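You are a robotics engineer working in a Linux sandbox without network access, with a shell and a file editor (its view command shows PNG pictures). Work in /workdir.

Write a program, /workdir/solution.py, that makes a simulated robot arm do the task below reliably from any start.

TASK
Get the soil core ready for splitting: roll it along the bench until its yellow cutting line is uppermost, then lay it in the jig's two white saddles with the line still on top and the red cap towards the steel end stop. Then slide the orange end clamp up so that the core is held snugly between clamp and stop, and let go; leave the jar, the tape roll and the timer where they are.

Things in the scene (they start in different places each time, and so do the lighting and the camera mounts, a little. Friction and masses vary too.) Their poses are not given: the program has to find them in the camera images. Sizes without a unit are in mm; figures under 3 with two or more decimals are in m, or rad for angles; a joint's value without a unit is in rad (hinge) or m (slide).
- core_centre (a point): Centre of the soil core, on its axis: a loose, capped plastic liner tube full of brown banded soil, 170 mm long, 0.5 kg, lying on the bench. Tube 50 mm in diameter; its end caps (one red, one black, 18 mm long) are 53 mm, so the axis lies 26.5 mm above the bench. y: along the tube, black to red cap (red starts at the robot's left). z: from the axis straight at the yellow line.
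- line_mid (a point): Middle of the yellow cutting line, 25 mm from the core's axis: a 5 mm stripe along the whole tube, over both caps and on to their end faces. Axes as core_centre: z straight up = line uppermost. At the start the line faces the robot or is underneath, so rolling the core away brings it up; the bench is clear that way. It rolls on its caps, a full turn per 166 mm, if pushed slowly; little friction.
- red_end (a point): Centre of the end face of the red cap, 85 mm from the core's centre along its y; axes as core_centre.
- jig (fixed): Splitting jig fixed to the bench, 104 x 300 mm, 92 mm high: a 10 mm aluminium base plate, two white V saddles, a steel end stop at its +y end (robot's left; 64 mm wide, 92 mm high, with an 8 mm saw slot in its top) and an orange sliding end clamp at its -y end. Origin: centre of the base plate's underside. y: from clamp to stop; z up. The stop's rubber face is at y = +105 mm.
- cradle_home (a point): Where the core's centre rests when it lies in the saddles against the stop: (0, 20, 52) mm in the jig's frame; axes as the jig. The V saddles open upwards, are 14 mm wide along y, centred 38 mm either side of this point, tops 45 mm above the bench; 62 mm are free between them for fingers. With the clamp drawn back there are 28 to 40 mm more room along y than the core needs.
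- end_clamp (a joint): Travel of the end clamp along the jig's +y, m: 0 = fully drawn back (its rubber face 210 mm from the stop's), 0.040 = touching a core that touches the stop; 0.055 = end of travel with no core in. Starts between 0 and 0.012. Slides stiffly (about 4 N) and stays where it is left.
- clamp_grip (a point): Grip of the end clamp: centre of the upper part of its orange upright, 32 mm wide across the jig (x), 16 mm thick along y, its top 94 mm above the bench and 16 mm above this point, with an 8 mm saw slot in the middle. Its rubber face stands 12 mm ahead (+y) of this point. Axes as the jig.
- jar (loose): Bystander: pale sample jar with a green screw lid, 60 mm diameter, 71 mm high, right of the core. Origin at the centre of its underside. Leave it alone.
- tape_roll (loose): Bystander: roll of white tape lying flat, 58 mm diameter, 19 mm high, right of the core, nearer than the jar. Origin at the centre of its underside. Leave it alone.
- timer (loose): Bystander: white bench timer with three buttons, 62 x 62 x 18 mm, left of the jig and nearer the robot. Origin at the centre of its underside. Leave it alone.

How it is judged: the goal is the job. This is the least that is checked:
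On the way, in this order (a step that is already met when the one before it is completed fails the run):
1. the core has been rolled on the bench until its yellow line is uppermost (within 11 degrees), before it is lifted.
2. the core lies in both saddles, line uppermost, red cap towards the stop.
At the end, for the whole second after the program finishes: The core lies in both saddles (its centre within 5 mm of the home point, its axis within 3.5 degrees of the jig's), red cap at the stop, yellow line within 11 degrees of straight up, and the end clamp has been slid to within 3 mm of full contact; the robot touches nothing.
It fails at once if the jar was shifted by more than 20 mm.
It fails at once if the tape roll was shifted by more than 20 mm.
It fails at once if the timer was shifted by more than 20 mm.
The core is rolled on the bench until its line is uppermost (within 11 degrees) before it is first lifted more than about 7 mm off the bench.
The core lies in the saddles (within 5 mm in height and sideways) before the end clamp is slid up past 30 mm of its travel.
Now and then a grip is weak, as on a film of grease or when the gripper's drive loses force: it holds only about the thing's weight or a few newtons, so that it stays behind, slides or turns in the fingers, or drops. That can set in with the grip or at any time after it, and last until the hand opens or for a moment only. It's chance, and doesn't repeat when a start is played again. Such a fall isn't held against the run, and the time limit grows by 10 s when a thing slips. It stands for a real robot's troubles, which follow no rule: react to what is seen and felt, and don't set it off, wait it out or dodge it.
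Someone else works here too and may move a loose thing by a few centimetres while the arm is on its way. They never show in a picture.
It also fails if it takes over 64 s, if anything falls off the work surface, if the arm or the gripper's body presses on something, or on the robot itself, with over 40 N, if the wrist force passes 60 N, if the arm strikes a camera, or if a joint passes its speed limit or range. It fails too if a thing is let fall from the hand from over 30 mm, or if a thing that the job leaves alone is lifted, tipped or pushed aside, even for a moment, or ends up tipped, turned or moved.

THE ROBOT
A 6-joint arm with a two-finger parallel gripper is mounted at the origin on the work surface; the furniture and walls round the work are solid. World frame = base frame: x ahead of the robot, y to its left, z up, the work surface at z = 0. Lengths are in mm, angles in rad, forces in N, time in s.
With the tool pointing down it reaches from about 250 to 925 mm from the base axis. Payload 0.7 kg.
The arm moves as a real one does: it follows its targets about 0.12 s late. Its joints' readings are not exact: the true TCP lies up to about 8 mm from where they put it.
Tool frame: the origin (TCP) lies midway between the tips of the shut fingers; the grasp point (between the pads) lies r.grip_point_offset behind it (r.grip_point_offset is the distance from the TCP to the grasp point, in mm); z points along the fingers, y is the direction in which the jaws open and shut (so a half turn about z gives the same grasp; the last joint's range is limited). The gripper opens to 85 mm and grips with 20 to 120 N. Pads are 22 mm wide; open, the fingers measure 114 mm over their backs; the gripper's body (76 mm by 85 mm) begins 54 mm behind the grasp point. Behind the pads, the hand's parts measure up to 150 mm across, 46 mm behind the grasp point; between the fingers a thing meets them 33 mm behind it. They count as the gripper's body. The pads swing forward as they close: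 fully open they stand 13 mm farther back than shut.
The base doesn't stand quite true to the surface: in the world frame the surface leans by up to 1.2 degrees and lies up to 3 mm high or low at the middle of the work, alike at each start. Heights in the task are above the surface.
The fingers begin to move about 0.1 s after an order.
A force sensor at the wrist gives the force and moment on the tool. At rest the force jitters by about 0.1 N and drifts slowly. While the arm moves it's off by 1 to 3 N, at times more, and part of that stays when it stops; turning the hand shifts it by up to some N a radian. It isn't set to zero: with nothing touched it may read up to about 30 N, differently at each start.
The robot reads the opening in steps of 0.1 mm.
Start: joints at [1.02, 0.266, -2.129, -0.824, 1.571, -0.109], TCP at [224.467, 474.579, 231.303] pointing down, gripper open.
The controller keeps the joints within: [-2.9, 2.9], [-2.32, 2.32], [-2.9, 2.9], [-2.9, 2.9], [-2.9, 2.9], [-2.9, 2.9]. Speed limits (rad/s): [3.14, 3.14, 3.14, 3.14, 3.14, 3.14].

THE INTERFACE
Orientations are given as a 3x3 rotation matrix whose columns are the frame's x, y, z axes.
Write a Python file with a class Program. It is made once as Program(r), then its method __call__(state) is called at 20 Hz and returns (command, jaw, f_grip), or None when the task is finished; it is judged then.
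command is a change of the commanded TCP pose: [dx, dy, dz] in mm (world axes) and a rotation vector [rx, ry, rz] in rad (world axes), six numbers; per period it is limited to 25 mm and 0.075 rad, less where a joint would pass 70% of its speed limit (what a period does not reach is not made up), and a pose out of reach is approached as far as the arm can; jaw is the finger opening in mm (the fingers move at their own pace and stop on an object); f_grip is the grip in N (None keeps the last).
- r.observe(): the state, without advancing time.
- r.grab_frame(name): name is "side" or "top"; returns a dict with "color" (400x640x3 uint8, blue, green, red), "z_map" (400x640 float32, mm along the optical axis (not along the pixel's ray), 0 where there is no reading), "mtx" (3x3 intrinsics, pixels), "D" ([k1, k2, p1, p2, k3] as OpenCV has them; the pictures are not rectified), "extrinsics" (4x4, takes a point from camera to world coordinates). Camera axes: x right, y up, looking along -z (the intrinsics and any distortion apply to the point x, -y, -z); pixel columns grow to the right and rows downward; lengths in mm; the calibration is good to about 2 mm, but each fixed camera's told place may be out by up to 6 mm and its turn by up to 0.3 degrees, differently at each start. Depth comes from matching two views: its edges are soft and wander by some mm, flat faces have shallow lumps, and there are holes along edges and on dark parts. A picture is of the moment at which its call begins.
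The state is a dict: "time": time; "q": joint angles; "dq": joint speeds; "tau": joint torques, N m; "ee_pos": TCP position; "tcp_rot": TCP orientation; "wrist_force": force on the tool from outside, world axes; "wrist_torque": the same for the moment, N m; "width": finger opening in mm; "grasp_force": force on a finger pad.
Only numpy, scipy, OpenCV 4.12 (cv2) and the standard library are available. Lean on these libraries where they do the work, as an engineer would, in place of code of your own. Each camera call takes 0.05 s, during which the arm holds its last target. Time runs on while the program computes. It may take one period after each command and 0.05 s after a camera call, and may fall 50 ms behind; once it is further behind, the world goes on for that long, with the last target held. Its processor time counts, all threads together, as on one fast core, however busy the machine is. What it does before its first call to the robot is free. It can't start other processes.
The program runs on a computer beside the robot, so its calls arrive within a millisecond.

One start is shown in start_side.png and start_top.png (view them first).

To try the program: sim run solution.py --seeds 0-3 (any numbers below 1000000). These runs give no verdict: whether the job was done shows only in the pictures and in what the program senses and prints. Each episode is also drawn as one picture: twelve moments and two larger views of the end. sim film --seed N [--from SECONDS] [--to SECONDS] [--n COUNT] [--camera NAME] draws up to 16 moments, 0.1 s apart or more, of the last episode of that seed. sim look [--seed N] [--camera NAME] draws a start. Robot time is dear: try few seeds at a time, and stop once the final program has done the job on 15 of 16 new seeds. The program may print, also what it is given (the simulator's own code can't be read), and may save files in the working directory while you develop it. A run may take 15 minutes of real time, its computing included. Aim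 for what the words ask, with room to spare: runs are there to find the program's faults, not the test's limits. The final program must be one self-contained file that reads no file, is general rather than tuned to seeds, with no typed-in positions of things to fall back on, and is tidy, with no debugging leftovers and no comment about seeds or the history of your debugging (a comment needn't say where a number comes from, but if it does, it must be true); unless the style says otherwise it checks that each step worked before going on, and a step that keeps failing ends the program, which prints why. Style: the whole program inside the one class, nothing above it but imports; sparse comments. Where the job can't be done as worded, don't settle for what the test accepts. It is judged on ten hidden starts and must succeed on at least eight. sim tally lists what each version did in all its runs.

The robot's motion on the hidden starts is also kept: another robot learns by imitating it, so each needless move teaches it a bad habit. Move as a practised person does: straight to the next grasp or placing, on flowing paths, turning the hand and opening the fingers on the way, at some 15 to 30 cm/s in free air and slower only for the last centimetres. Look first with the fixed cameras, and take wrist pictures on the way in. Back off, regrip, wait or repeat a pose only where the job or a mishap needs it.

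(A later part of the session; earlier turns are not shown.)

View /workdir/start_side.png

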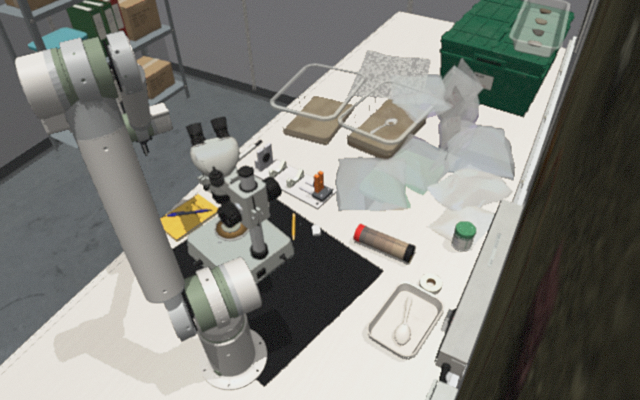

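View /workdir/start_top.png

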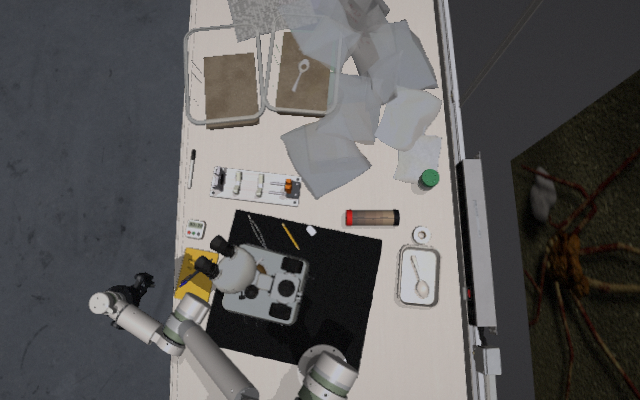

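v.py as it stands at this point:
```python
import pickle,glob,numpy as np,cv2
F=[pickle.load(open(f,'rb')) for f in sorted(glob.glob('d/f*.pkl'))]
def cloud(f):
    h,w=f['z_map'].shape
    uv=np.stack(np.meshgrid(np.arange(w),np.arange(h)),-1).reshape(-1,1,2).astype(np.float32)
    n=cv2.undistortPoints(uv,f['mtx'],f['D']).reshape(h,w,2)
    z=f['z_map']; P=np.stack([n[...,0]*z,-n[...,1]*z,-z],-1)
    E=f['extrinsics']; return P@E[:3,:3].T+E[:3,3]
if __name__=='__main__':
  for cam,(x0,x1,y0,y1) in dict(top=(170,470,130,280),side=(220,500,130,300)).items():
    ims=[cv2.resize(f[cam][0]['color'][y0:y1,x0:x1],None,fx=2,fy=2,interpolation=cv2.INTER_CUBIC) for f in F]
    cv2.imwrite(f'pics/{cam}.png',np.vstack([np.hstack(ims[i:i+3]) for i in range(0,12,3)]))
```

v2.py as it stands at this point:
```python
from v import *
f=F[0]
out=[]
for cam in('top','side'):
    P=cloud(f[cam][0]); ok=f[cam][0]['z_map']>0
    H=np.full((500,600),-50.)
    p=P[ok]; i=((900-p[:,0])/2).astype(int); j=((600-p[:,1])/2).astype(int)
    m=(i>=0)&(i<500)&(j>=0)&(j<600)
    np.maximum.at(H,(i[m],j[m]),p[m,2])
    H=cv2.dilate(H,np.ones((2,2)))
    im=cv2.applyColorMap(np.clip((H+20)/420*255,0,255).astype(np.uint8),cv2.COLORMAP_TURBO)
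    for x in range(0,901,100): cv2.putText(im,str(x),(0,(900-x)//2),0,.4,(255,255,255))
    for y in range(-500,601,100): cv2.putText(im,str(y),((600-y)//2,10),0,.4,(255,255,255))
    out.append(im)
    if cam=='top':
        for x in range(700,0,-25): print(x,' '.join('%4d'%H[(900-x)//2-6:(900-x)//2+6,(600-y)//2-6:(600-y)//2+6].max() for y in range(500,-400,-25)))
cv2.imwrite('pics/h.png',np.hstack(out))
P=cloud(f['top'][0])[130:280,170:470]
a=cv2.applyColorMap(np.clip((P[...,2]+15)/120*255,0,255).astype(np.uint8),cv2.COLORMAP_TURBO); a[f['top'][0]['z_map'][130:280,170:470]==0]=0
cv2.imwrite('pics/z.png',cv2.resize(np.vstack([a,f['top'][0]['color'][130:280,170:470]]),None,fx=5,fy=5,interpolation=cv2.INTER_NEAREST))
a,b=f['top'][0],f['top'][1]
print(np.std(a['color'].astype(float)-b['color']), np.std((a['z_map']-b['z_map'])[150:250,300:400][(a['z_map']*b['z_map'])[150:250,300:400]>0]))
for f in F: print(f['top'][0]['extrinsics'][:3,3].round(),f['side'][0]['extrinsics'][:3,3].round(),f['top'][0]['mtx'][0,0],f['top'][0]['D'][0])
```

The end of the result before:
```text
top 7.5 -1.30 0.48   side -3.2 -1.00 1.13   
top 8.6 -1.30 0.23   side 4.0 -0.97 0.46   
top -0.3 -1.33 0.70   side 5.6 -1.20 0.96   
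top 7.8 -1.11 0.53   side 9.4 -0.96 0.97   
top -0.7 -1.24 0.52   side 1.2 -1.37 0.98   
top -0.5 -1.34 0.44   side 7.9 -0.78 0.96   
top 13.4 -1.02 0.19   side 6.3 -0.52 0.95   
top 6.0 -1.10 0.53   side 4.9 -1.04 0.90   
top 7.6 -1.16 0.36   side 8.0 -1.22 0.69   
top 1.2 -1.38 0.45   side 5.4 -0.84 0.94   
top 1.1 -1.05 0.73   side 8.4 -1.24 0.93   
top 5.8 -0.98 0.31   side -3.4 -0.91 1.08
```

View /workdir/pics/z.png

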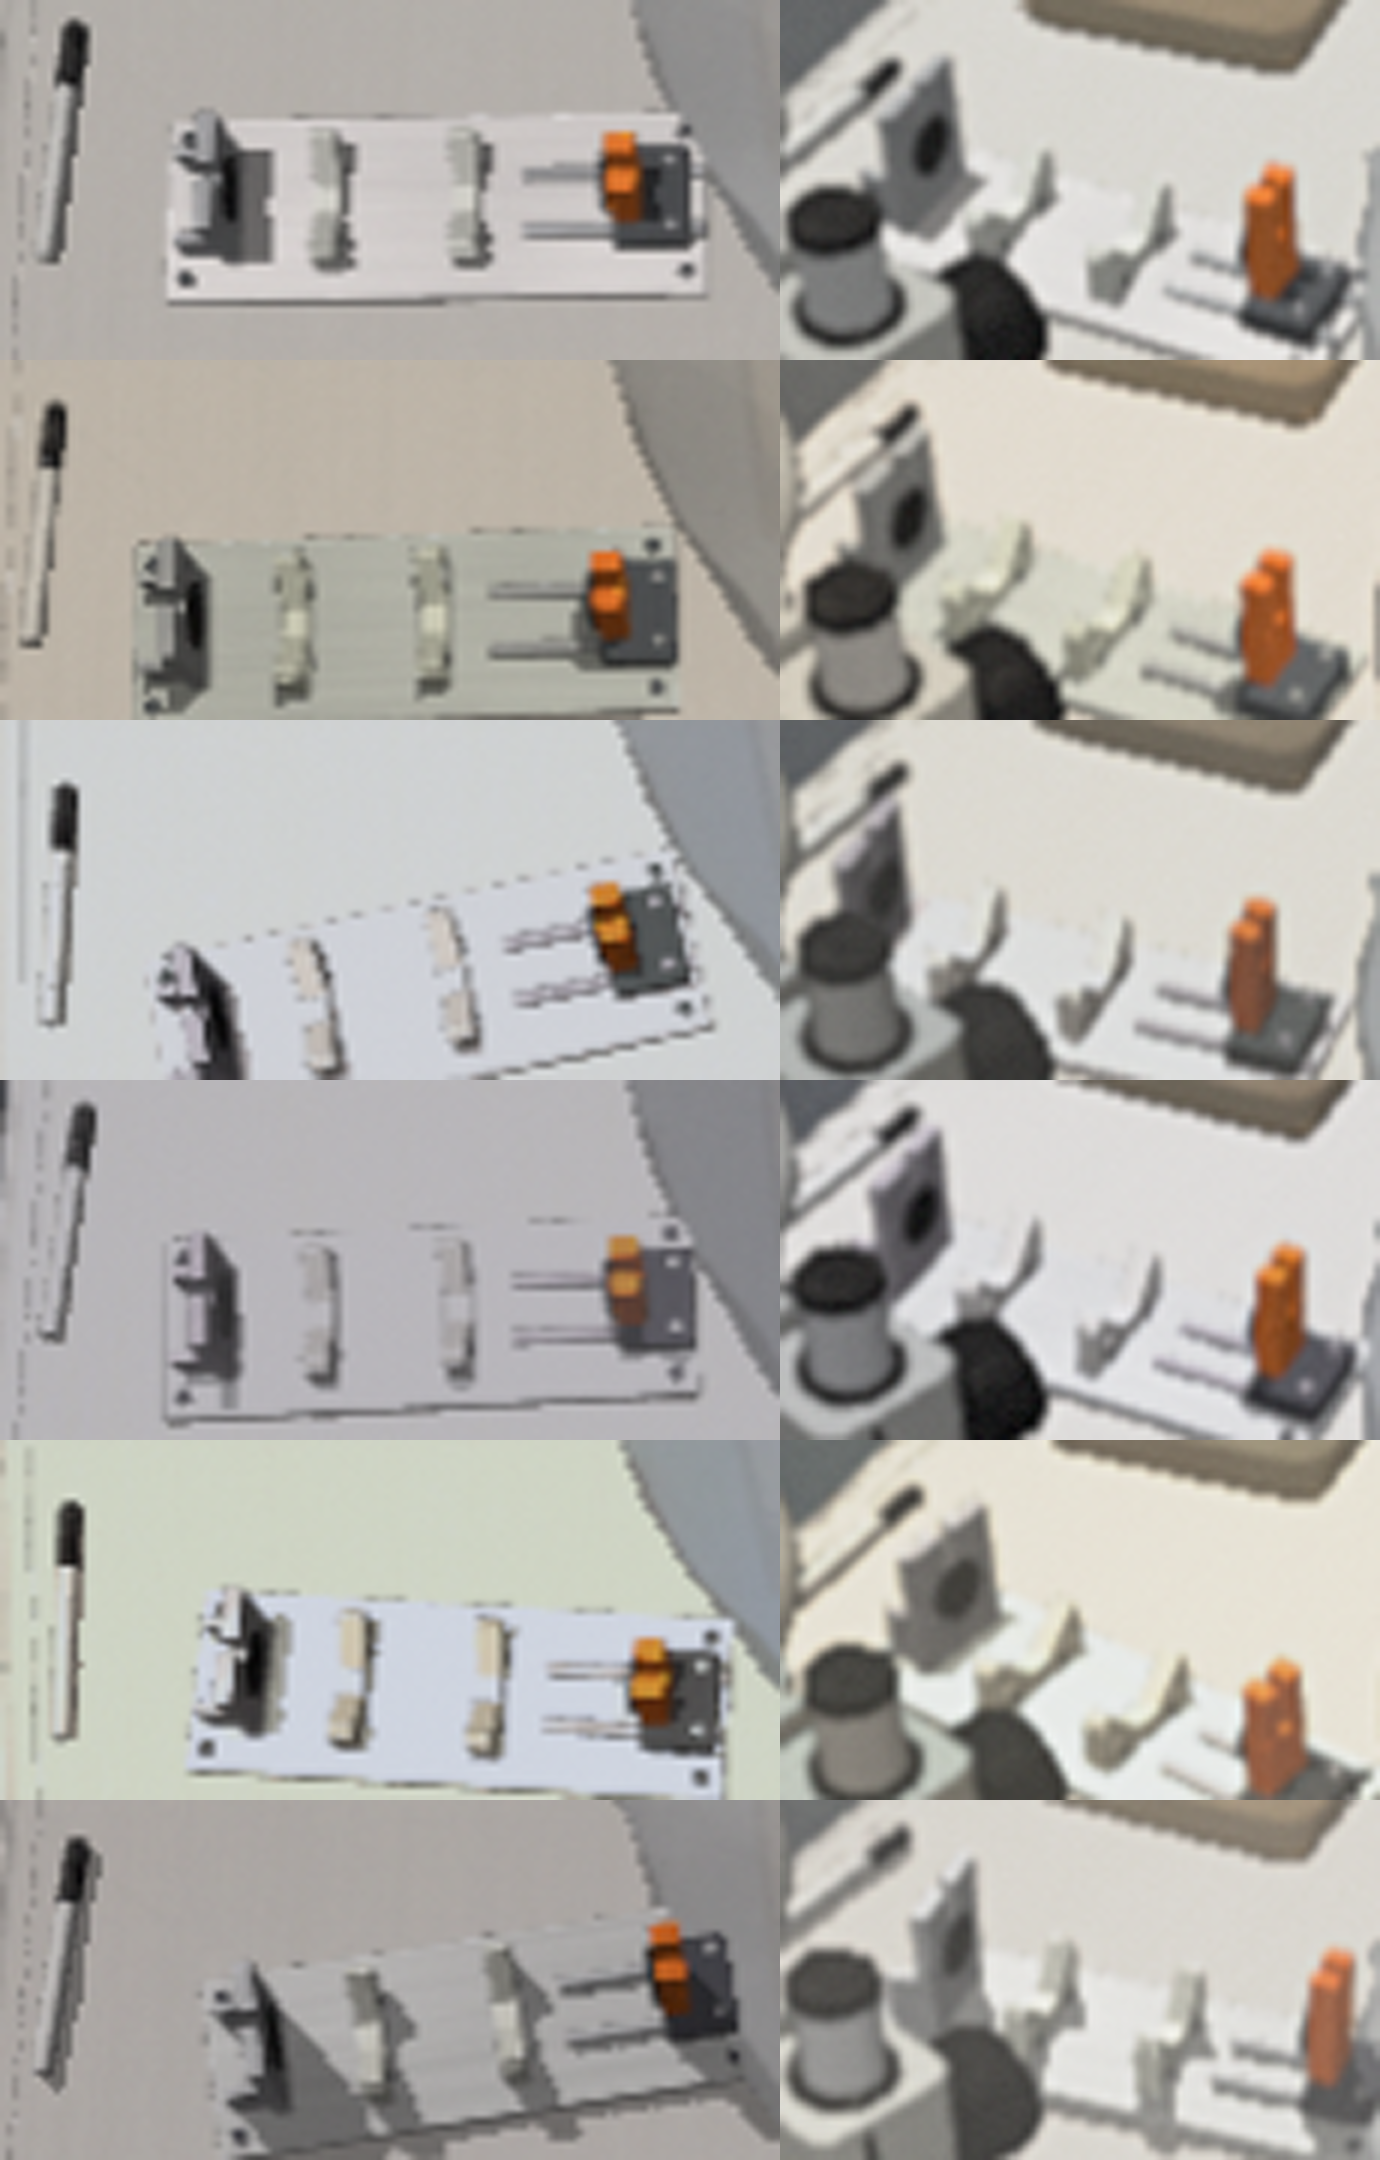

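```bash
cd /workdir; cat > per.py <<'E'
import cv2
import numpy as np
from scipy.optimize import least_squares

class Per:
    def look(self, name):
        f = self.r.grab_frame(name)
        return self.prep(f,name)
    def prep(self,f,name):
        f=dict(f); f['name']=name
        f['eye'] = f['extrinsics'][:3, 3]
        f['img'] = f['color'].astype(np.float32)
        return f

    @staticmethod
    def project(f, pts):
        c = (pts - f['eye']) @ f['extrinsics'][:3, :3]
        x, y = -c[..., 0] / c[..., 2], c[..., 1] / c[..., 2]
        k1, k2, p1, p2, k3 = f['D']
        r2 = x * x + y * y
        gain = 1 + r2 * (k1 + r2 * (k2 + r2 * k3))
        K = f['mtx']
        return (K[0, 0] * (x * gain + 2 * p1 * x * y + p2 * (r2 + 2 * x * x)) + K[0, 2],
                K[1, 1] * (y * gain + 2 * p2 * x * y + p1 * (r2 + 2 * y * y)) + K[1, 2])

    def sample(self, f, img, pts):
        u, v = (w.reshape(len(w), -1).astype(np.float32) for w in self.project(f, pts))
        out = cv2.remap(img, u, v, cv2.INTER_LINEAR, borderMode=cv2.BORDER_REPLICATE)
        return out.reshape(pts.shape[:-1] + img.shape[2:])

    @staticmethod
    def rays(f, uv):
        n = cv2.undistortPoints(np.float32(uv).reshape(-1, 1, 2), f['mtx'], f['D']).reshape(-1, 2)
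        return np.c_[n[:, 0], -n[:, 1], -np.ones(len(n))] @ f['extrinsics'][:3, :3].T

    def cloud(self, f, mask):
        v, u = np.nonzero(mask & (f['z_map'] > 0))
        if not len(u): return np.zeros((0,3))
        return f['eye'] + self.rays(f, np.c_[u, v]) * f['z_map'][v, u, None]

    def fit_bench(self, f):
        mask = np.zeros(f['z_map'].shape, bool)
        mask[::3, ::3] = True
        p = self.cloud(f, mask)
        p = p[(p[:, 0] > 250) & (np.hypot(p[:, 0], p[:, 1]) < 850) & (abs(p[:, 2]) < 30)]
        A = np.c_[p[:, :2], np.ones(len(p))]
        return least_squares(lambda c: A @ c - p[:, 2], np.zeros(3), jac=lambda c: A, loss='cauchy', f_scale=3, x_scale=[.002,.002,1],ftol=1e-4).x

    def frames(self, name, poses, height):
        """Origins and axes of things at (x, y, yaw) that lie parallel to the bench."""
        a, b, c = self.bench[name]
        x, y, yaw = np.atleast_2d(poses).T
        ez = np.array([-a, -b, 1]) / np.linalg.norm([a, b, 1])
        ey = np.c_[-np.sin(yaw), np.cos(yaw), b * np.cos(yaw) - a * np.sin(yaw)]
        return np.c_[x, y, a * x + b * y + c + height], np.cross(ey, ez), ey, ez

    @staticmethod
    def search(score, pose, steps, levels, n=2):
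        grid = np.stack(np.meshgrid(*[np.arange(-n, n + 1)] * len(pose)), -1).reshape(-1, len(pose))
        for level in range(levels):
            poses = pose + grid * np.array(steps) * 0.45 ** level
            scores = score(poses)
            pose = poses[np.argmax(scores)]
        return pose, scores.max()

    def blobs(self, f, mask, height):
        n, labels, stats, centres = cv2.connectedComponentsWithStats(mask.astype(np.uint8))
        found = []
        for i in np.argsort(-stats[1:, 4])[:12] + 1:
            if stats[i,4]<15: break
            p = self.cloud(f, labels == i)
            if len(p) < 5: continue
            p = np.median(p, 0)
            if p[0] > 200 and np.hypot(*p[:2]) < 900 and 10 < p[2] < 130:
                ray = self.rays(f, centres[i])[0]
                z = self.bench[f['name']] @ [p[0], p[1], 1] + height
                found.append((f['eye'] + ray * (z - f['eye'][2]) / ray[2])[:2])
        return found

    def tube_points(self, f, poses, height, along, radius, angle):
        """Points round the core's axis; angle counts from the camera's direction towards the core's x."""
        c, ex, ey, ez = self.frames(f['name'], poses, height)
        view = f['eye'] - c
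        tilt = np.arctan2((view * ex).sum(1), view @ ez)[:, None]
        a = tilt + angle
        return c[:, None] + along[:, None] * ey[:, None] + (radius * np.sin(a))[..., None] * ex[:, None] + (radius * np.cos(a))[..., None] * ez, tilt

    def core_score(self, f, poses, height, gap):
        s = np.tile(np.r_[-80:-68:4,-62:63:6.2,72:81:4], 2)
        side = np.repeat([-1.55, 1.55], len(s) // 2)
        rad = np.where(abs(s) > 67, 26.5, 25)
        arc = np.linspace(-1.1, 1.1, 9)
        one = np.ones(9)
        c, _, ey, _ = self.frames(f['name'], poses[:1], height)
        facing = np.sign((f['eye'] - c[0]) @ ey[0])
        along = np.r_[s, 85 * one, -85 * one, 67 * one, -67 * one]
        radius = np.r_[rad, np.full(36, 26.)]
        angle = np.r_[side, arc + np.pi * (facing > 0), arc + np.pi * (facing < 0), arc, arc]
        d_along = np.r_[0 * s, one, -one, -one, one] * gap
        d_radius = np.r_[1 + 0 * s, np.zeros(36)] * gap
        out, inn = (self.sample(f, f['img'], self.tube_points(f, poses, height, along + k * d_along, radius + k * d_radius, angle)[0]) for k in (1, -1))
        d = out - inn
        e = d[..., 0].copy()
        e[:, -18:-9] = d[:, -18:-9, 1] - d[:, -18:-9, 2]
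        e[:, -9:] = d[:, -9:, 2]
        e=e/self.white[f['name']]
        return np.maximum(e,-0.05).mean(1)

    def fit_core(self, f, pose, height=26.5):
        pose, _ = self.search(lambda p: self.core_score(f, p, height, 5), pose, (4, 4, .04), 1)
        return self.search(lambda p: self.core_score(f, p, height, 2), pose, (1.6, 1.6, .016), 4)

    def find_core(self, f):
        hsv = cv2.cvtColor(f['color'], cv2.COLOR_BGR2HSV)
        red = ((hsv[..., 0] < 6) | (hsv[..., 0] > 172)) & (hsv[..., 1] > 110) & (hsv[..., 2] > 60)
        best = None, 0
        yaw = np.arange(-np.pi, np.pi, 0.05)
        for cap in self.blobs(f, red, 42)[:3]:
            poses = np.c_[cap[0] + 76 * np.sin(yaw), cap[1] - 76 * np.cos(yaw), yaw]
            fit = self.fit_core(f, poses[np.argmax(self.core_score(f, poses, 26.5, 7))])
            best = max(best, fit, key=lambda b: b[1])
        return best

    def line_profile(self, f, pose, height=26.5):
        angles = np.radians(np.arange(-84, 85, 2.))
        s = np.arange(-64, 65, 2.)
        A,S=np.meshgrid(angles,s)
        pts, tilt = self.tube_points(f, pose, height, S.ravel(), 25.3, A.ravel())
        return self.sample(f, f['img'], pts.reshape(len(s),len(angles),3)), angles+tilt[0,0]
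E
cat > t1.py <<'E'
from v import *
from per import *
import time
p=Per(); ims=[]
for f in F:
    p.bench={};p.white={};s='';row=[]
    for cam in('top','side'):
        g=p.prep(f[cam][0],cam); t=time.time(); p.bench[cam]=p.fit_bench(g); p.white[cam]=200; t1=time.time()
        pose,sc=p.find_core(g); t2=time.time()
        s+=f'{cam} {pose[0]:.1f} {pose[1]:.1f} {np.degrees(pose[2]):.1f} sc {sc:.2f} t {t1-t:.3f} {t2-t1:.3f} | '
        c,ex,ey,ez=p.frames(cam,pose,26.5); view=g['eye']-c[0]; t=np.cross(ey[0],view); t/=np.linalg.norm(t)
        S,T=np.meshgrid(np.arange(-100,100,.4),np.arange(-40,40,.4))
        im=p.sample(g,g['img'],c[0]-S[...,None]*ey[0]-T[...,None]*t).astype(np.uint8)
        for y in(-25,25): im[int((y+40)/.4),::4]=(255,0,0)
        for x in(-85,85): im[::4,int((x+100)/.4)]=(255,0,0)
        row.append(im)
    print(s); ims.append(np.hstack(row))
cv2.imwrite('pics/z.png',np.hstack([np.vstack(ims[:6]),np.vstack(ims[6:])]))
E
python3 t1.py
```

View /workdir/pics/z.png

```text
top 499.0 -174.4 -17.0 sc 0.38 t 0.050 0.059 | side 493.9 -172.4 -16.8 sc 0.27 t 0.019 0.047 | 
top 469.0 -180.6 -2.0 sc 0.41 t 0.019 0.047 | side 469.8 -180.1 -2.0 sc 0.29 t 0.016 0.042 | 
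top 486.4 -130.0 7.3 sc 0.32 t 0.018 0.047 | side 487.3 -144.0 7.8 sc 0.30 t 0.018 0.050 | 
top 482.0 -171.4 -14.7 sc 0.37 t 0.020 0.028 | side 479.1 -168.0 -14.6 sc 0.31 t 0.010 0.029 | 
top 505.4 -159.8 -15.3 sc 0.43 t 0.011 0.025 | side 508.2 -163.5 -14.9 sc 0.26 t 0.010 0.026 | 
top 503.1 -145.1 -9.8 sc 0.41 t 0.010 0.026 | side 502.3 -145.7 -9.9 sc 0.32 t 0.010 0.026 | 
top 491.7 -171.7 -7.5 sc 0.30 t 0.012 0.033 | side 497.1 -169.1 -7.5 sc 0.33 t 0.010 0.047 | 
top 497.9 -139.1 -11.2 sc 0.36 t 0.011 0.025 | side 492.0 -137.4 -11.3 sc 0.26 t 0.010 0.025 | 
top 479.3 -136.9 3.0 sc 0.45 t 0.016 0.025 | side 476.2 -146.7 2.8 sc 0.26 t 0.011 0.025 | 
top 464.0 -163.2 -16.3 sc 0.31 t 0.010 0.025 | side 477.8 -158.6 -16.0 sc 0.24 t 0.010 0.025 | 
top 512.3 -175.5 -13.3 sc 0.32 t 0.011 0.024 | side 506.6 -172.0 -13.2 sc 0.24 t 0.011 0.026 | 
top 514.5 -171.3 3.0 sc 0.38 t 0.010 0.031 | side 506.4 -166.2 3.4 sc 0.30 t 0.010 0.029 |
```

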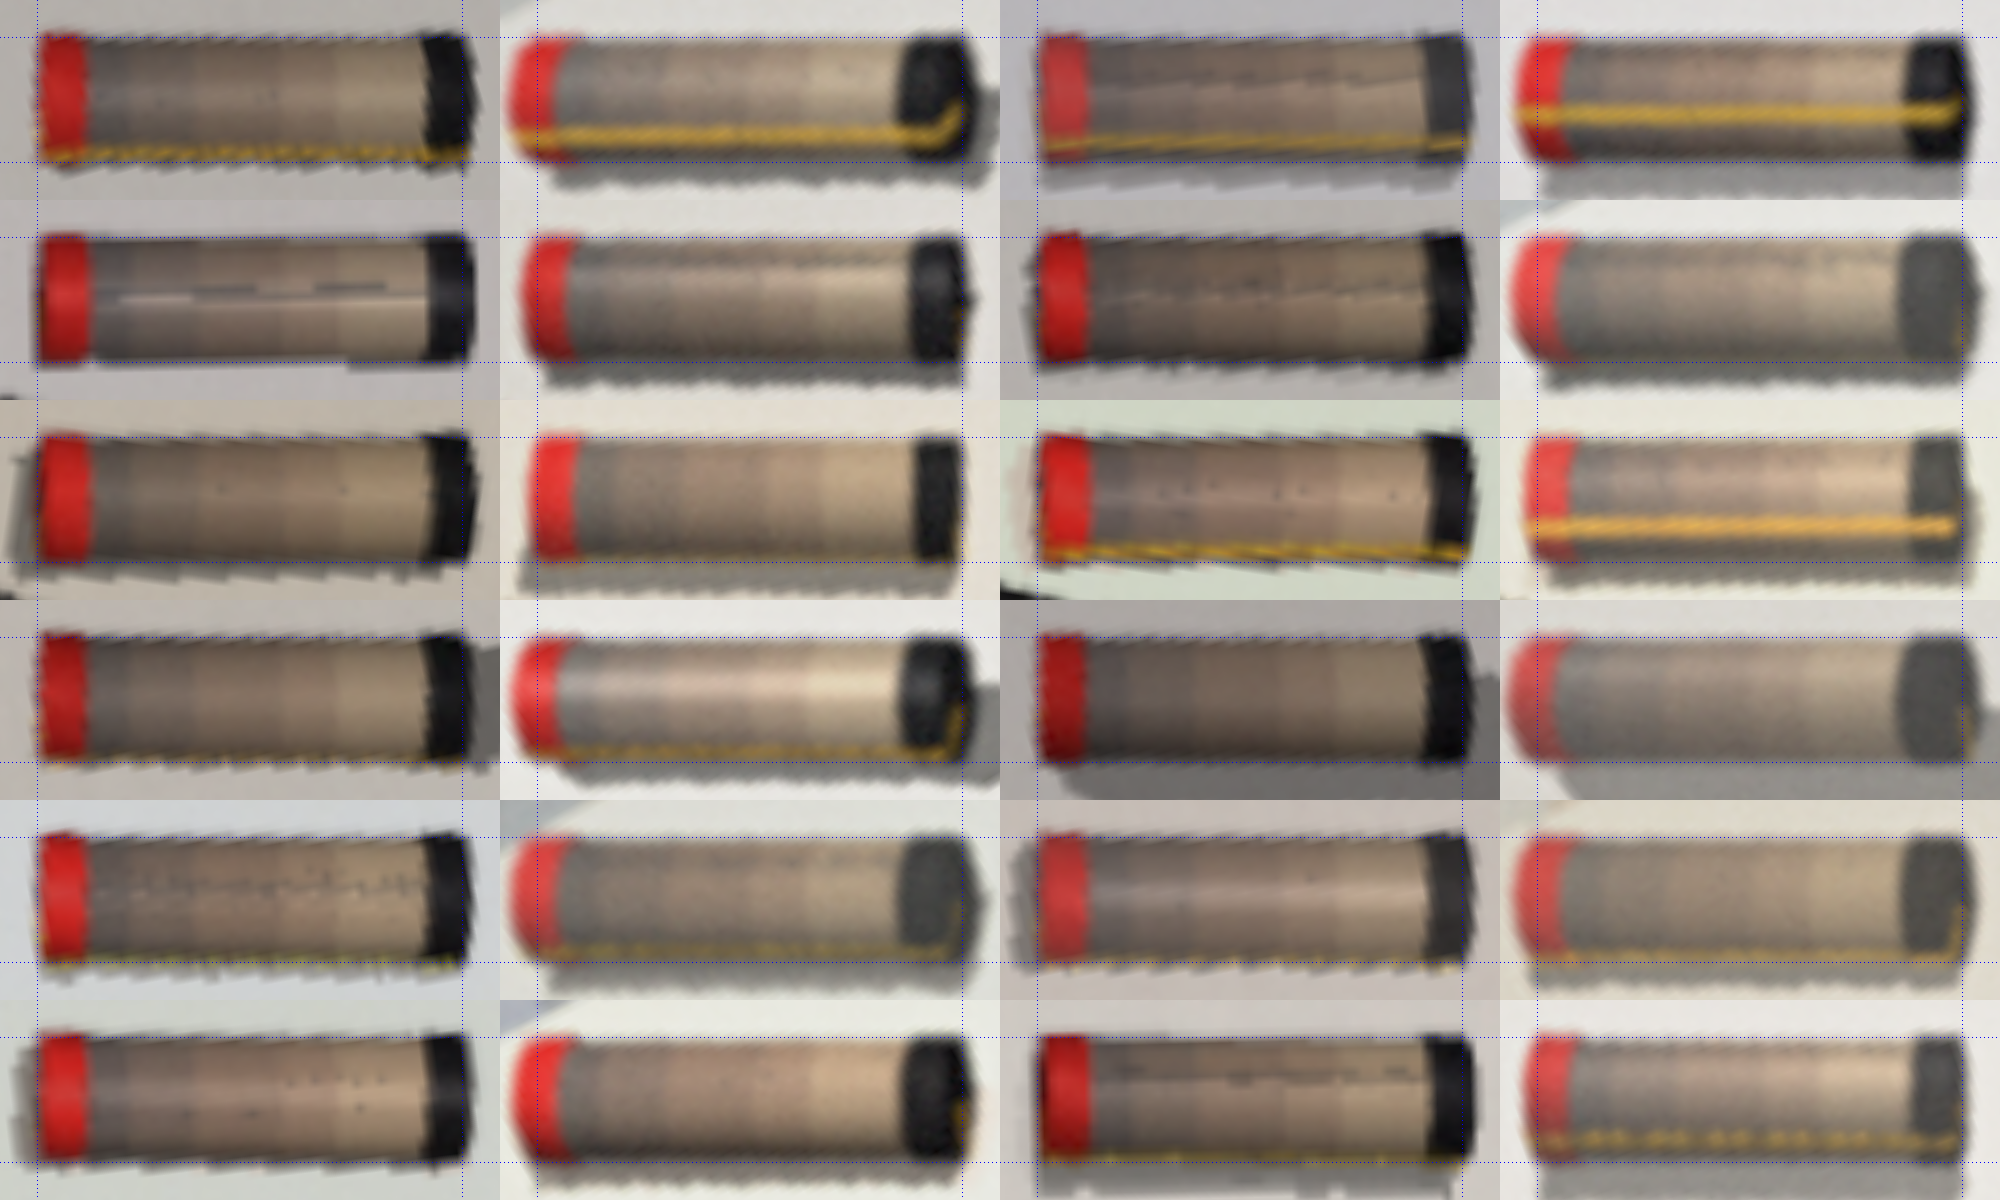

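```bash
cd /workdir; cat >> per.py <<'E'

    def line_angle(self, f, pose, height=26.5):
        strip, angles = self.line_profile(f, pose, height)
        b, g, r = np.moveaxis(strip, -1, 0)
        yellow = (np.minimum(g, r) - b)
        yellow = yellow - np.median(yellow,1,keepdims=True)
        prof = np.sort(yellow,0)[len(yellow)//3:-3].mean(0)
        k = np.argmax(prof)
        w = np.maximum(prof - 0.4 * prof[k], 0) * (abs(angles - angles[k]) < 0.45)
        mid=angles.mean()
        w=w*np.cos(angles-mid)
        return mid+np.arcsin(w @ np.sin(angles-mid) / w.sum()), prof[k]

    def jig_points(self, f, poses, pts):
        c, ex, ey, ez = self.frames(f['name'], poses, 0)
        return c[:, None] + pts[:, :1] * ex[:, None] + pts[:, 1:2] * ey[:, None] + pts[:, 2:] * ez

    def coarse_jig(self, f):
        hsv = cv2.cvtColor(f['color'], cv2.COLOR_BGR2HSV)
        orange = (hsv[..., 0] > 6) & (hsv[..., 0] < 21) & (hsv[..., 1] > 130) & (hsv[..., 2] > 60)
        bl=self.blobs(f, orange, 68)
        clamp=bl[0]
        P=self.cloud(f,np.ones(orange.shape,bool))
        h=P[:,2]-np.c_[P[:,:2],np.ones(len(P))]@self.bench[f['name']]
        d=P[:,:2]-clamp; rr=np.hypot(*d.T)
        m=(h>60)&(h<105)&(rr>205)&(rr<250)&(d[:,1]>170)
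        st=np.median(d[m],0); yaw=np.arctan2(-st[0],st[1])
        ey=np.array([-np.sin(yaw),np.cos(yaw)])
        return np.r_[clamp+st-114*ey,yaw], bl, np.hypot(*st)
E
cat > t2.py <<'E'
from v import *
from per import *
p=Per(); ims=[]; acc=[]
for f in F:
    p.bench={};p.white={};s=''
    for cam in('top','side'):
        g=p.prep(f[cam][0],cam); p.bench[cam]=p.fit_bench(g); p.white[cam]=200
        pose,sc=p.find_core(g); a,c=p.line_angle(g,pose); s+=f'{cam} {np.degrees(a):.1f} {c:.0f} | '
    g=p.prep(f['top'][0],'top')
    pose,bl,d=p.coarse_jig(g); print(s,pose.round(2),len(bl),d)
    Y,X=np.meshgrid(np.arange(170,-170,-.5),np.arange(70,-70,-.5))
    pts=p.jig_points(g,pose,np.c_[X.ravel(),Y.ravel(),10+0*X.ravel()]).reshape(X.shape+(3,))
    im=p.sample(g,g['img'],pts); acc.append(im); ims.append(im.astype(np.uint8))
    ims[-1][::20,::20]=(255,0,0);ims[-1][140,::3]=(255,0,0);ims[-1][::3,340]=(255,0,0)
cv2.imwrite('pics/z.png',np.vstack([np.hstack(ims[i:i+3]) for i in range(0,12,3)]))
E
python3 t2.py
```

View /workdir/pics/z.png

```text
top -67.2 43 | side -71.1 59 |  [6.2400e+02 2.1879e+02 1.0000e-02] 2 218.15815894255374
top -20.8 4 | side -27.4 6 |  [5.9542e+02 2.0532e+02 9.0000e-02] 2 224.10449001934734
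top 4.2 4 | side -109.7 5 |  [5.8909e+02 2.3735e+02 3.0000e-02] 2 229.4384095646943
top -78.6 10 | side -90.6 27 |  [ 6.1052e+02  2.0041e+02 -5.0000e-02] 2 219.48050915762985
top -81.5 20 | side -90.2 18 |  [5.8698e+02 2.2687e+02 1.6000e-01] 2 220.93037843920587
top -2.9 4 | side -13.4 5 |  [ 5.9169e+02  2.0660e+02 -1.8000e-01] 2 213.5156210448089
top -49.9 41 | side -51.6 69 |  [6.0712e+02 2.1797e+02 3.0000e-02] 4 224.65268154860337
top -18.6 4 | side -20.8 6 |  [6.2397e+02 1.9293e+02 7.0000e-02] 2 222.72075529558902
top -61.3 58 | side -64.1 62 |  [ 5.9149e+02  2.0996e+02 -1.5000e-01] 2 223.96399278511893
top 10.3 4 | side -4.4 5 |  [6.0976e+02 1.9363e+02 2.0000e-01] 2 221.7929517670725
top -82.7 15 | side -100.9 22 |  [ 5.8269e+02  2.2088e+02 -4.0000e-02] 2 212.93961929742628
top -76.0 21 | side -79.4 26 |  [ 6.2725e+02  2.3140e+02 -2.0000e-01] 2 223.40286858856487
```

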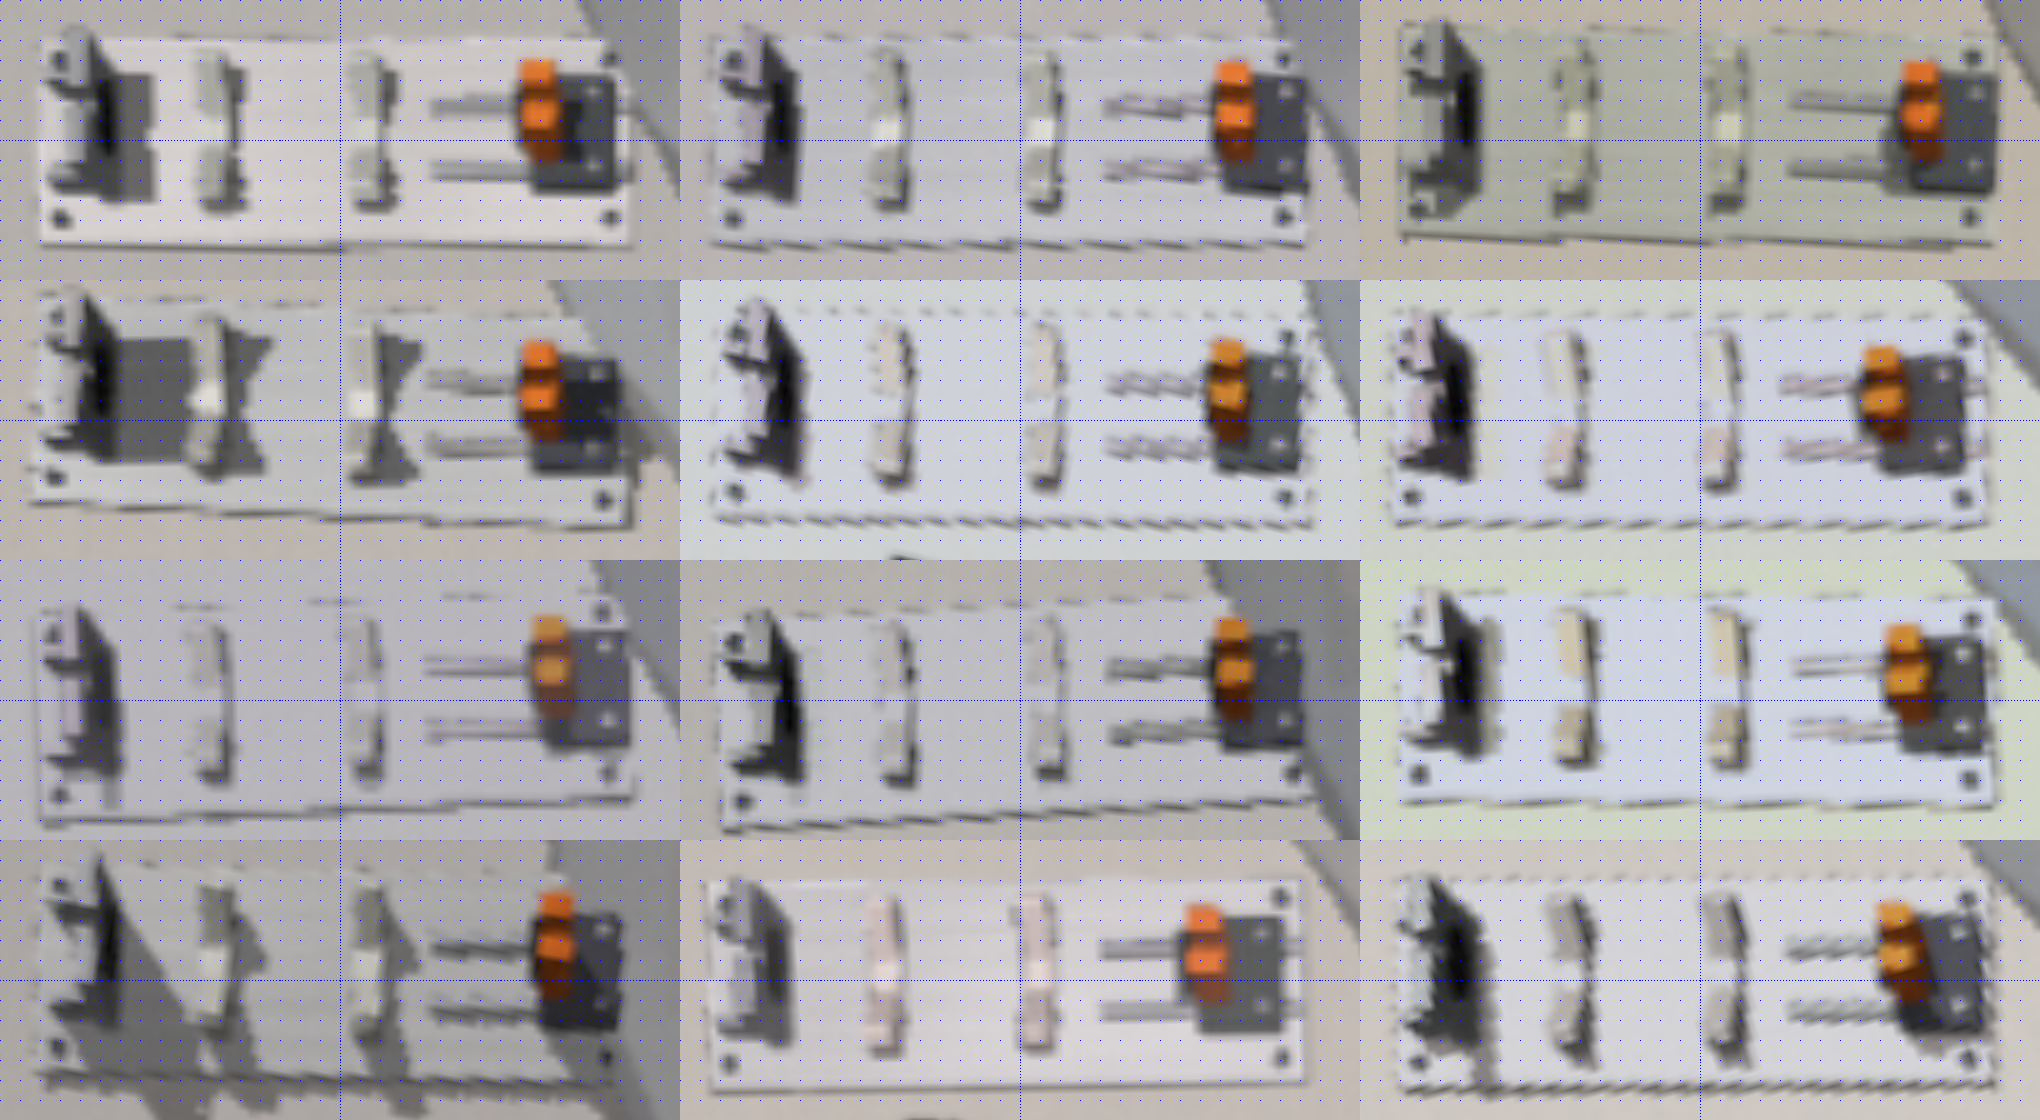

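```bash
cd /workdir; cat >> per.py <<'E'

    def fit_jig(self, f, pose):
        grey = np.log(f['img'].mean(2) + 20)
        dark = cv2.GaussianBlur(cv2.morphologyEx(grey, cv2.MORPH_BLACKHAT, np.ones((5, 5))), (0, 0), 0.6)
        screws = [(x, y, 11) for x in (-40, 40) for y in (-138, 138)]
        rails = [(x, y, 12) for x in (-16, 16) for y in range(-80, -45, 8)]
        edge = [(-52, y, 4) for y in range(-140, 141, 14)]
        pts = np.array(screws + rails + edge, float)
        w = np.r_[np.ones(4), np.full(len(rails), 1 / len(rails)), np.full(len(edge), 1.5 / len(edge))]
        score = lambda p: np.sqrt(self.sample(f, dark, self.jig_points(f, p, pts)).clip(0) + 0.03) @ w
        pose, _ = self.search(score, pose, (2, 2, .015), 1, n=6)
        return self.search(score, pose, (1, 1, .007), 3)
E
sed -i 's/print(s,pose.round(2),len(bl),d)/p0=pose;pose,sc=p.fit_jig(g,pose);print(pose.round(3).tolist(),(pose-p0).round(3).tolist(),sc)/' t2.py; python3 t2.py
cat > e1.py <<'E'
import sys; sys.path.insert(0,'/workdir')
import numpy as np, pickle, time
from scipy.spatial.transform import Rotation as Rot
from scipy.interpolate import CubicSpline
E
cat per.py >> e1.py; cat >> e1.py <<'E'
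class Program(Per):
    def __init__(s,r):
        s.r=r; s.g=s.run(); s.log=[]; s.fr=[]; s.jaw=85; s.F=60
    def __call__(s,st):
        s.st=st
        if not s.log: s.p=st['ee_pos'].copy(); s.R=st['tcp_rot'].copy()
        s.log.append(dict(st,cmd=s.p.copy()))
        o=next(s.g,None)
        if o is None:
            pickle.dump((s.log,s.fr,s.bench),open(f'/workdir/d/e{time.time():.0f}.pkl','wb')); return None
        p,R=o; c=np.r_[p-s.p,Rot.from_matrix(R@s.R.T).as_rotvec()]; s.p,s.R=p,R
        return c,s.jaw,s.F
    def move(s,pts,R,v):
        P=np.vstack([s.p]+pts); d=np.r_[0,np.cumsum(np.linalg.norm(np.diff(P,axis=0),axis=1))]
        cs=CubicSpline(d,P,bc_type='natural'); n=int(d[-1]/v*1.5*20)+3; R0=s.R; rv=Rot.from_matrix(R@R0.T).as_rotvec()
        for i in range(1,n+1):
            u=i/n; u=u*u*(3-2*u); yield cs(u*d[-1]),Rot.from_rotvec(rv*min(1,u*1.2)).as_matrix()@R0
    def wait(s,n):
        for i in range(n): yield s.p,s.R
    def snap(s,pose):
        out=f"t {s.st['time']:.2f} p {s.st['ee_pos'].round(1)} F {(s.st['wrist_force']-s.F0).round(1)} w {s.st['width']:.1f} "
        for n in('top','side'):
            f=s.look(n); s.fr.append((s.st['time'],{k:v for k,v in f.items() if k!='img'}))
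        pose,sc=s.fit_core(f,pose); a,c=s.line_angle(f,pose)
        print(out,pose.round(2),round(sc,2),round(np.degrees(a),1),round(c)); return pose
    def run(s):
        s.bench={}; s.white=dict(top=200,side=200); c={}
        for n in('top','side'):
            f=s.look(n); s.bench[n]=s.fit_bench(f); c[n]=s.find_core(f)[0]; print(n,c[n],s.line_angle(f,c[n]))
        s.bench['w']=(s.bench['top']+s.bench['side'])/2
        C,ex,ey,ez=s.frames('w',(c['top']+c['side'])/2,26.5); C,ex,ey=C[0],ex[0],ey[0]
        R=np.c_[np.cross(ex,-ez),ex,-ez]
        yield from s.move([np.array([430,470,330]),np.array([570,230,340]),C+ez*150],R,250)
        s.F0=s.st['wrist_force']; pose=s.snap(c['side'])
        yield from s.move([C-ez*17],R,120)
        yield from s.wait(6); s.F0=s.st['wrist_force']; pose=s.snap(pose)
        for k in range(8):
            for i in range(8): yield s.p+ex*1.5,s.R
            pose=s.snap(pose+np.r_[ex[:2]*6,0])
        yield from s.wait(10); pose=s.snap(pose)
        s.jaw=0
        yield from s.wait(20); pose=s.snap(pose)
E
sim run e1.py --seeds 0; ls pics
```

View /workdir/pics/z.png

```text
[624.203, 221.445, 0.009] [0.202, 2.652, -0.001] 4.0516837635210585
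[595.417, 210.664, 0.095] [0.0, 5.348, 0.002] 4.0368068839822495
[591.638, 240.104, 0.024] [2.55, 2.752, -0.01] 4.037049376538822
[616.313, 204.653, -0.095] [5.798, 4.248, -0.046] 3.527109631044524
[588.782, 231.322, 0.141] [1.798, 4.45, -0.014] 4.088438063008445
[593.938, 212.85, -0.186] [2.248, 6.248, -0.006] 3.9731085968869073
[605.327, 221.97, 0.072] [-1.798, 4.0, 0.04] 3.7483648283140996
[619.173, 195.926, 0.116] [-4.798, 3.0, 0.045] 3.8133691255535402
[592.737, 212.708, -0.161] [1.248, 2.752, -0.01] 3.877546363643238
[611.966, 197.383, 0.168] [2.202, 3.752, -0.033] 3.57946845803942
[582.14, 228.435, -0.028] [-0.55, 7.55, 0.014] 3.842846399119922
[627.049, 233.95, -0.2] [-0.202, 2.55, 0.001] 3.871649555649076
seed 0: ran (15.66 s, 0.06 s of it while the program computed)
  peaks (forces smoothed over 0.04 s; joint_speed as a share of its limit): {'wrist_N': 17.11, 'joint_speed': 0.15}
  printed:
    top [ 4.98975549e+02 -1.74382007e+02 -2.97010654e-01] (np.float64(-1.1729459446323274), np.float32(43.087032))
    side [ 4.94327835e+02 -1.72451430e+02 -2.87308654e-01] (np.float64(-1.2464028447295463), np.float32(59.339535))
    t 5.90 p [ 500.  -173.7  178.6] F [0. 0. 0.] w 85.0  [ 4.9404e+02 -1.7245e+02 -2.9000e-01] 0.25 -70.9 60
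    t 8.50 p [ 495.9 -173.    11. ] F [0. 0. 0.] w 85.0  [ 4.9386e+02 -1.7191e+02 -2.8000e-01] 0.15 -70.6 30
    t 9.00 p [ 503.9 -176.8   10.9] F [-0.3 -0.5  0.3] w 85.0  [ 4.9582e+02 -1.7268e+02 -3.2000e-01] 0.13 -71.8 26
    t 9.50 p [ 516.3 -179.1   10.7] F [-0.7  0.  -0.1] w 85.0  [ 5.0269e+02 -1.7402e+02 -2.9000e-01] 0.11 -55.1 28
    t 10.00 p [ 527.8 -182.5   10.4] F [-0.4  0.4 -0.4] w 85.0  [ 5.1523e+02 -1.7782e+02 -3.2000e-01] 0.12 -29.9 31
    t 10.50 p [ 539.3 -185.9   10.2] F [-0.1  0.   0.4] w 85.0  [ 5.2155e+02 -1.7897e+02 -2.0000e-01] 0.13 -0.5 23
    t 11.00 p [ 550.8 -189.3    9.9] F [-0.  -0.  -0.6] w 85.0  [ 5.3497e+02 -1.8382e+02 -2.4000e-01] 0.14 20.7 13
    t 11.50 p [ 562.3 -192.7    9.7] F [-0.5 -0.  -1.3] w 85.0  [ 5.4369e+02 -1.8587e+02 -1.9000e-01] 0.13 31.7 3
    t 12.00 p [ 573.8 -196.2    9.4] F [-0.1 -0.3 -0.5] w 85.0  [ 5.5435e+02 -1.8996e+02 -1.9000e-01] 0.13 -41.6 2
    t 12.50 p [ 585.3 -199.7    9.2] F [-0.4  0.7 -0. ] w 85.0  [ 5.6452e+02 -1.9352e+02 -1.9000e-01] 0.13 -33.7 1
    t 13.10 p [ 588.4 -200.5    9. ] F [-0.   0.1 -0.4] w 85.0  [ 5.6866e+02 -1.9440e+02 -2.0000e-01] 0.13 -37.3 2
    t 14.20 p [ 588.6 -200.6    9.2] F [-5.9  3.1 15.5] w 48.2  [ 5.8224e+02 -1.9854e+02 -2.0000e-01] 0.13 -43.2 2
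seed 0 drawn, picture: /workdir/pics/film_13_0.png
1 run
film_13_0.png
h.png
side.png
top.png
z.png
```

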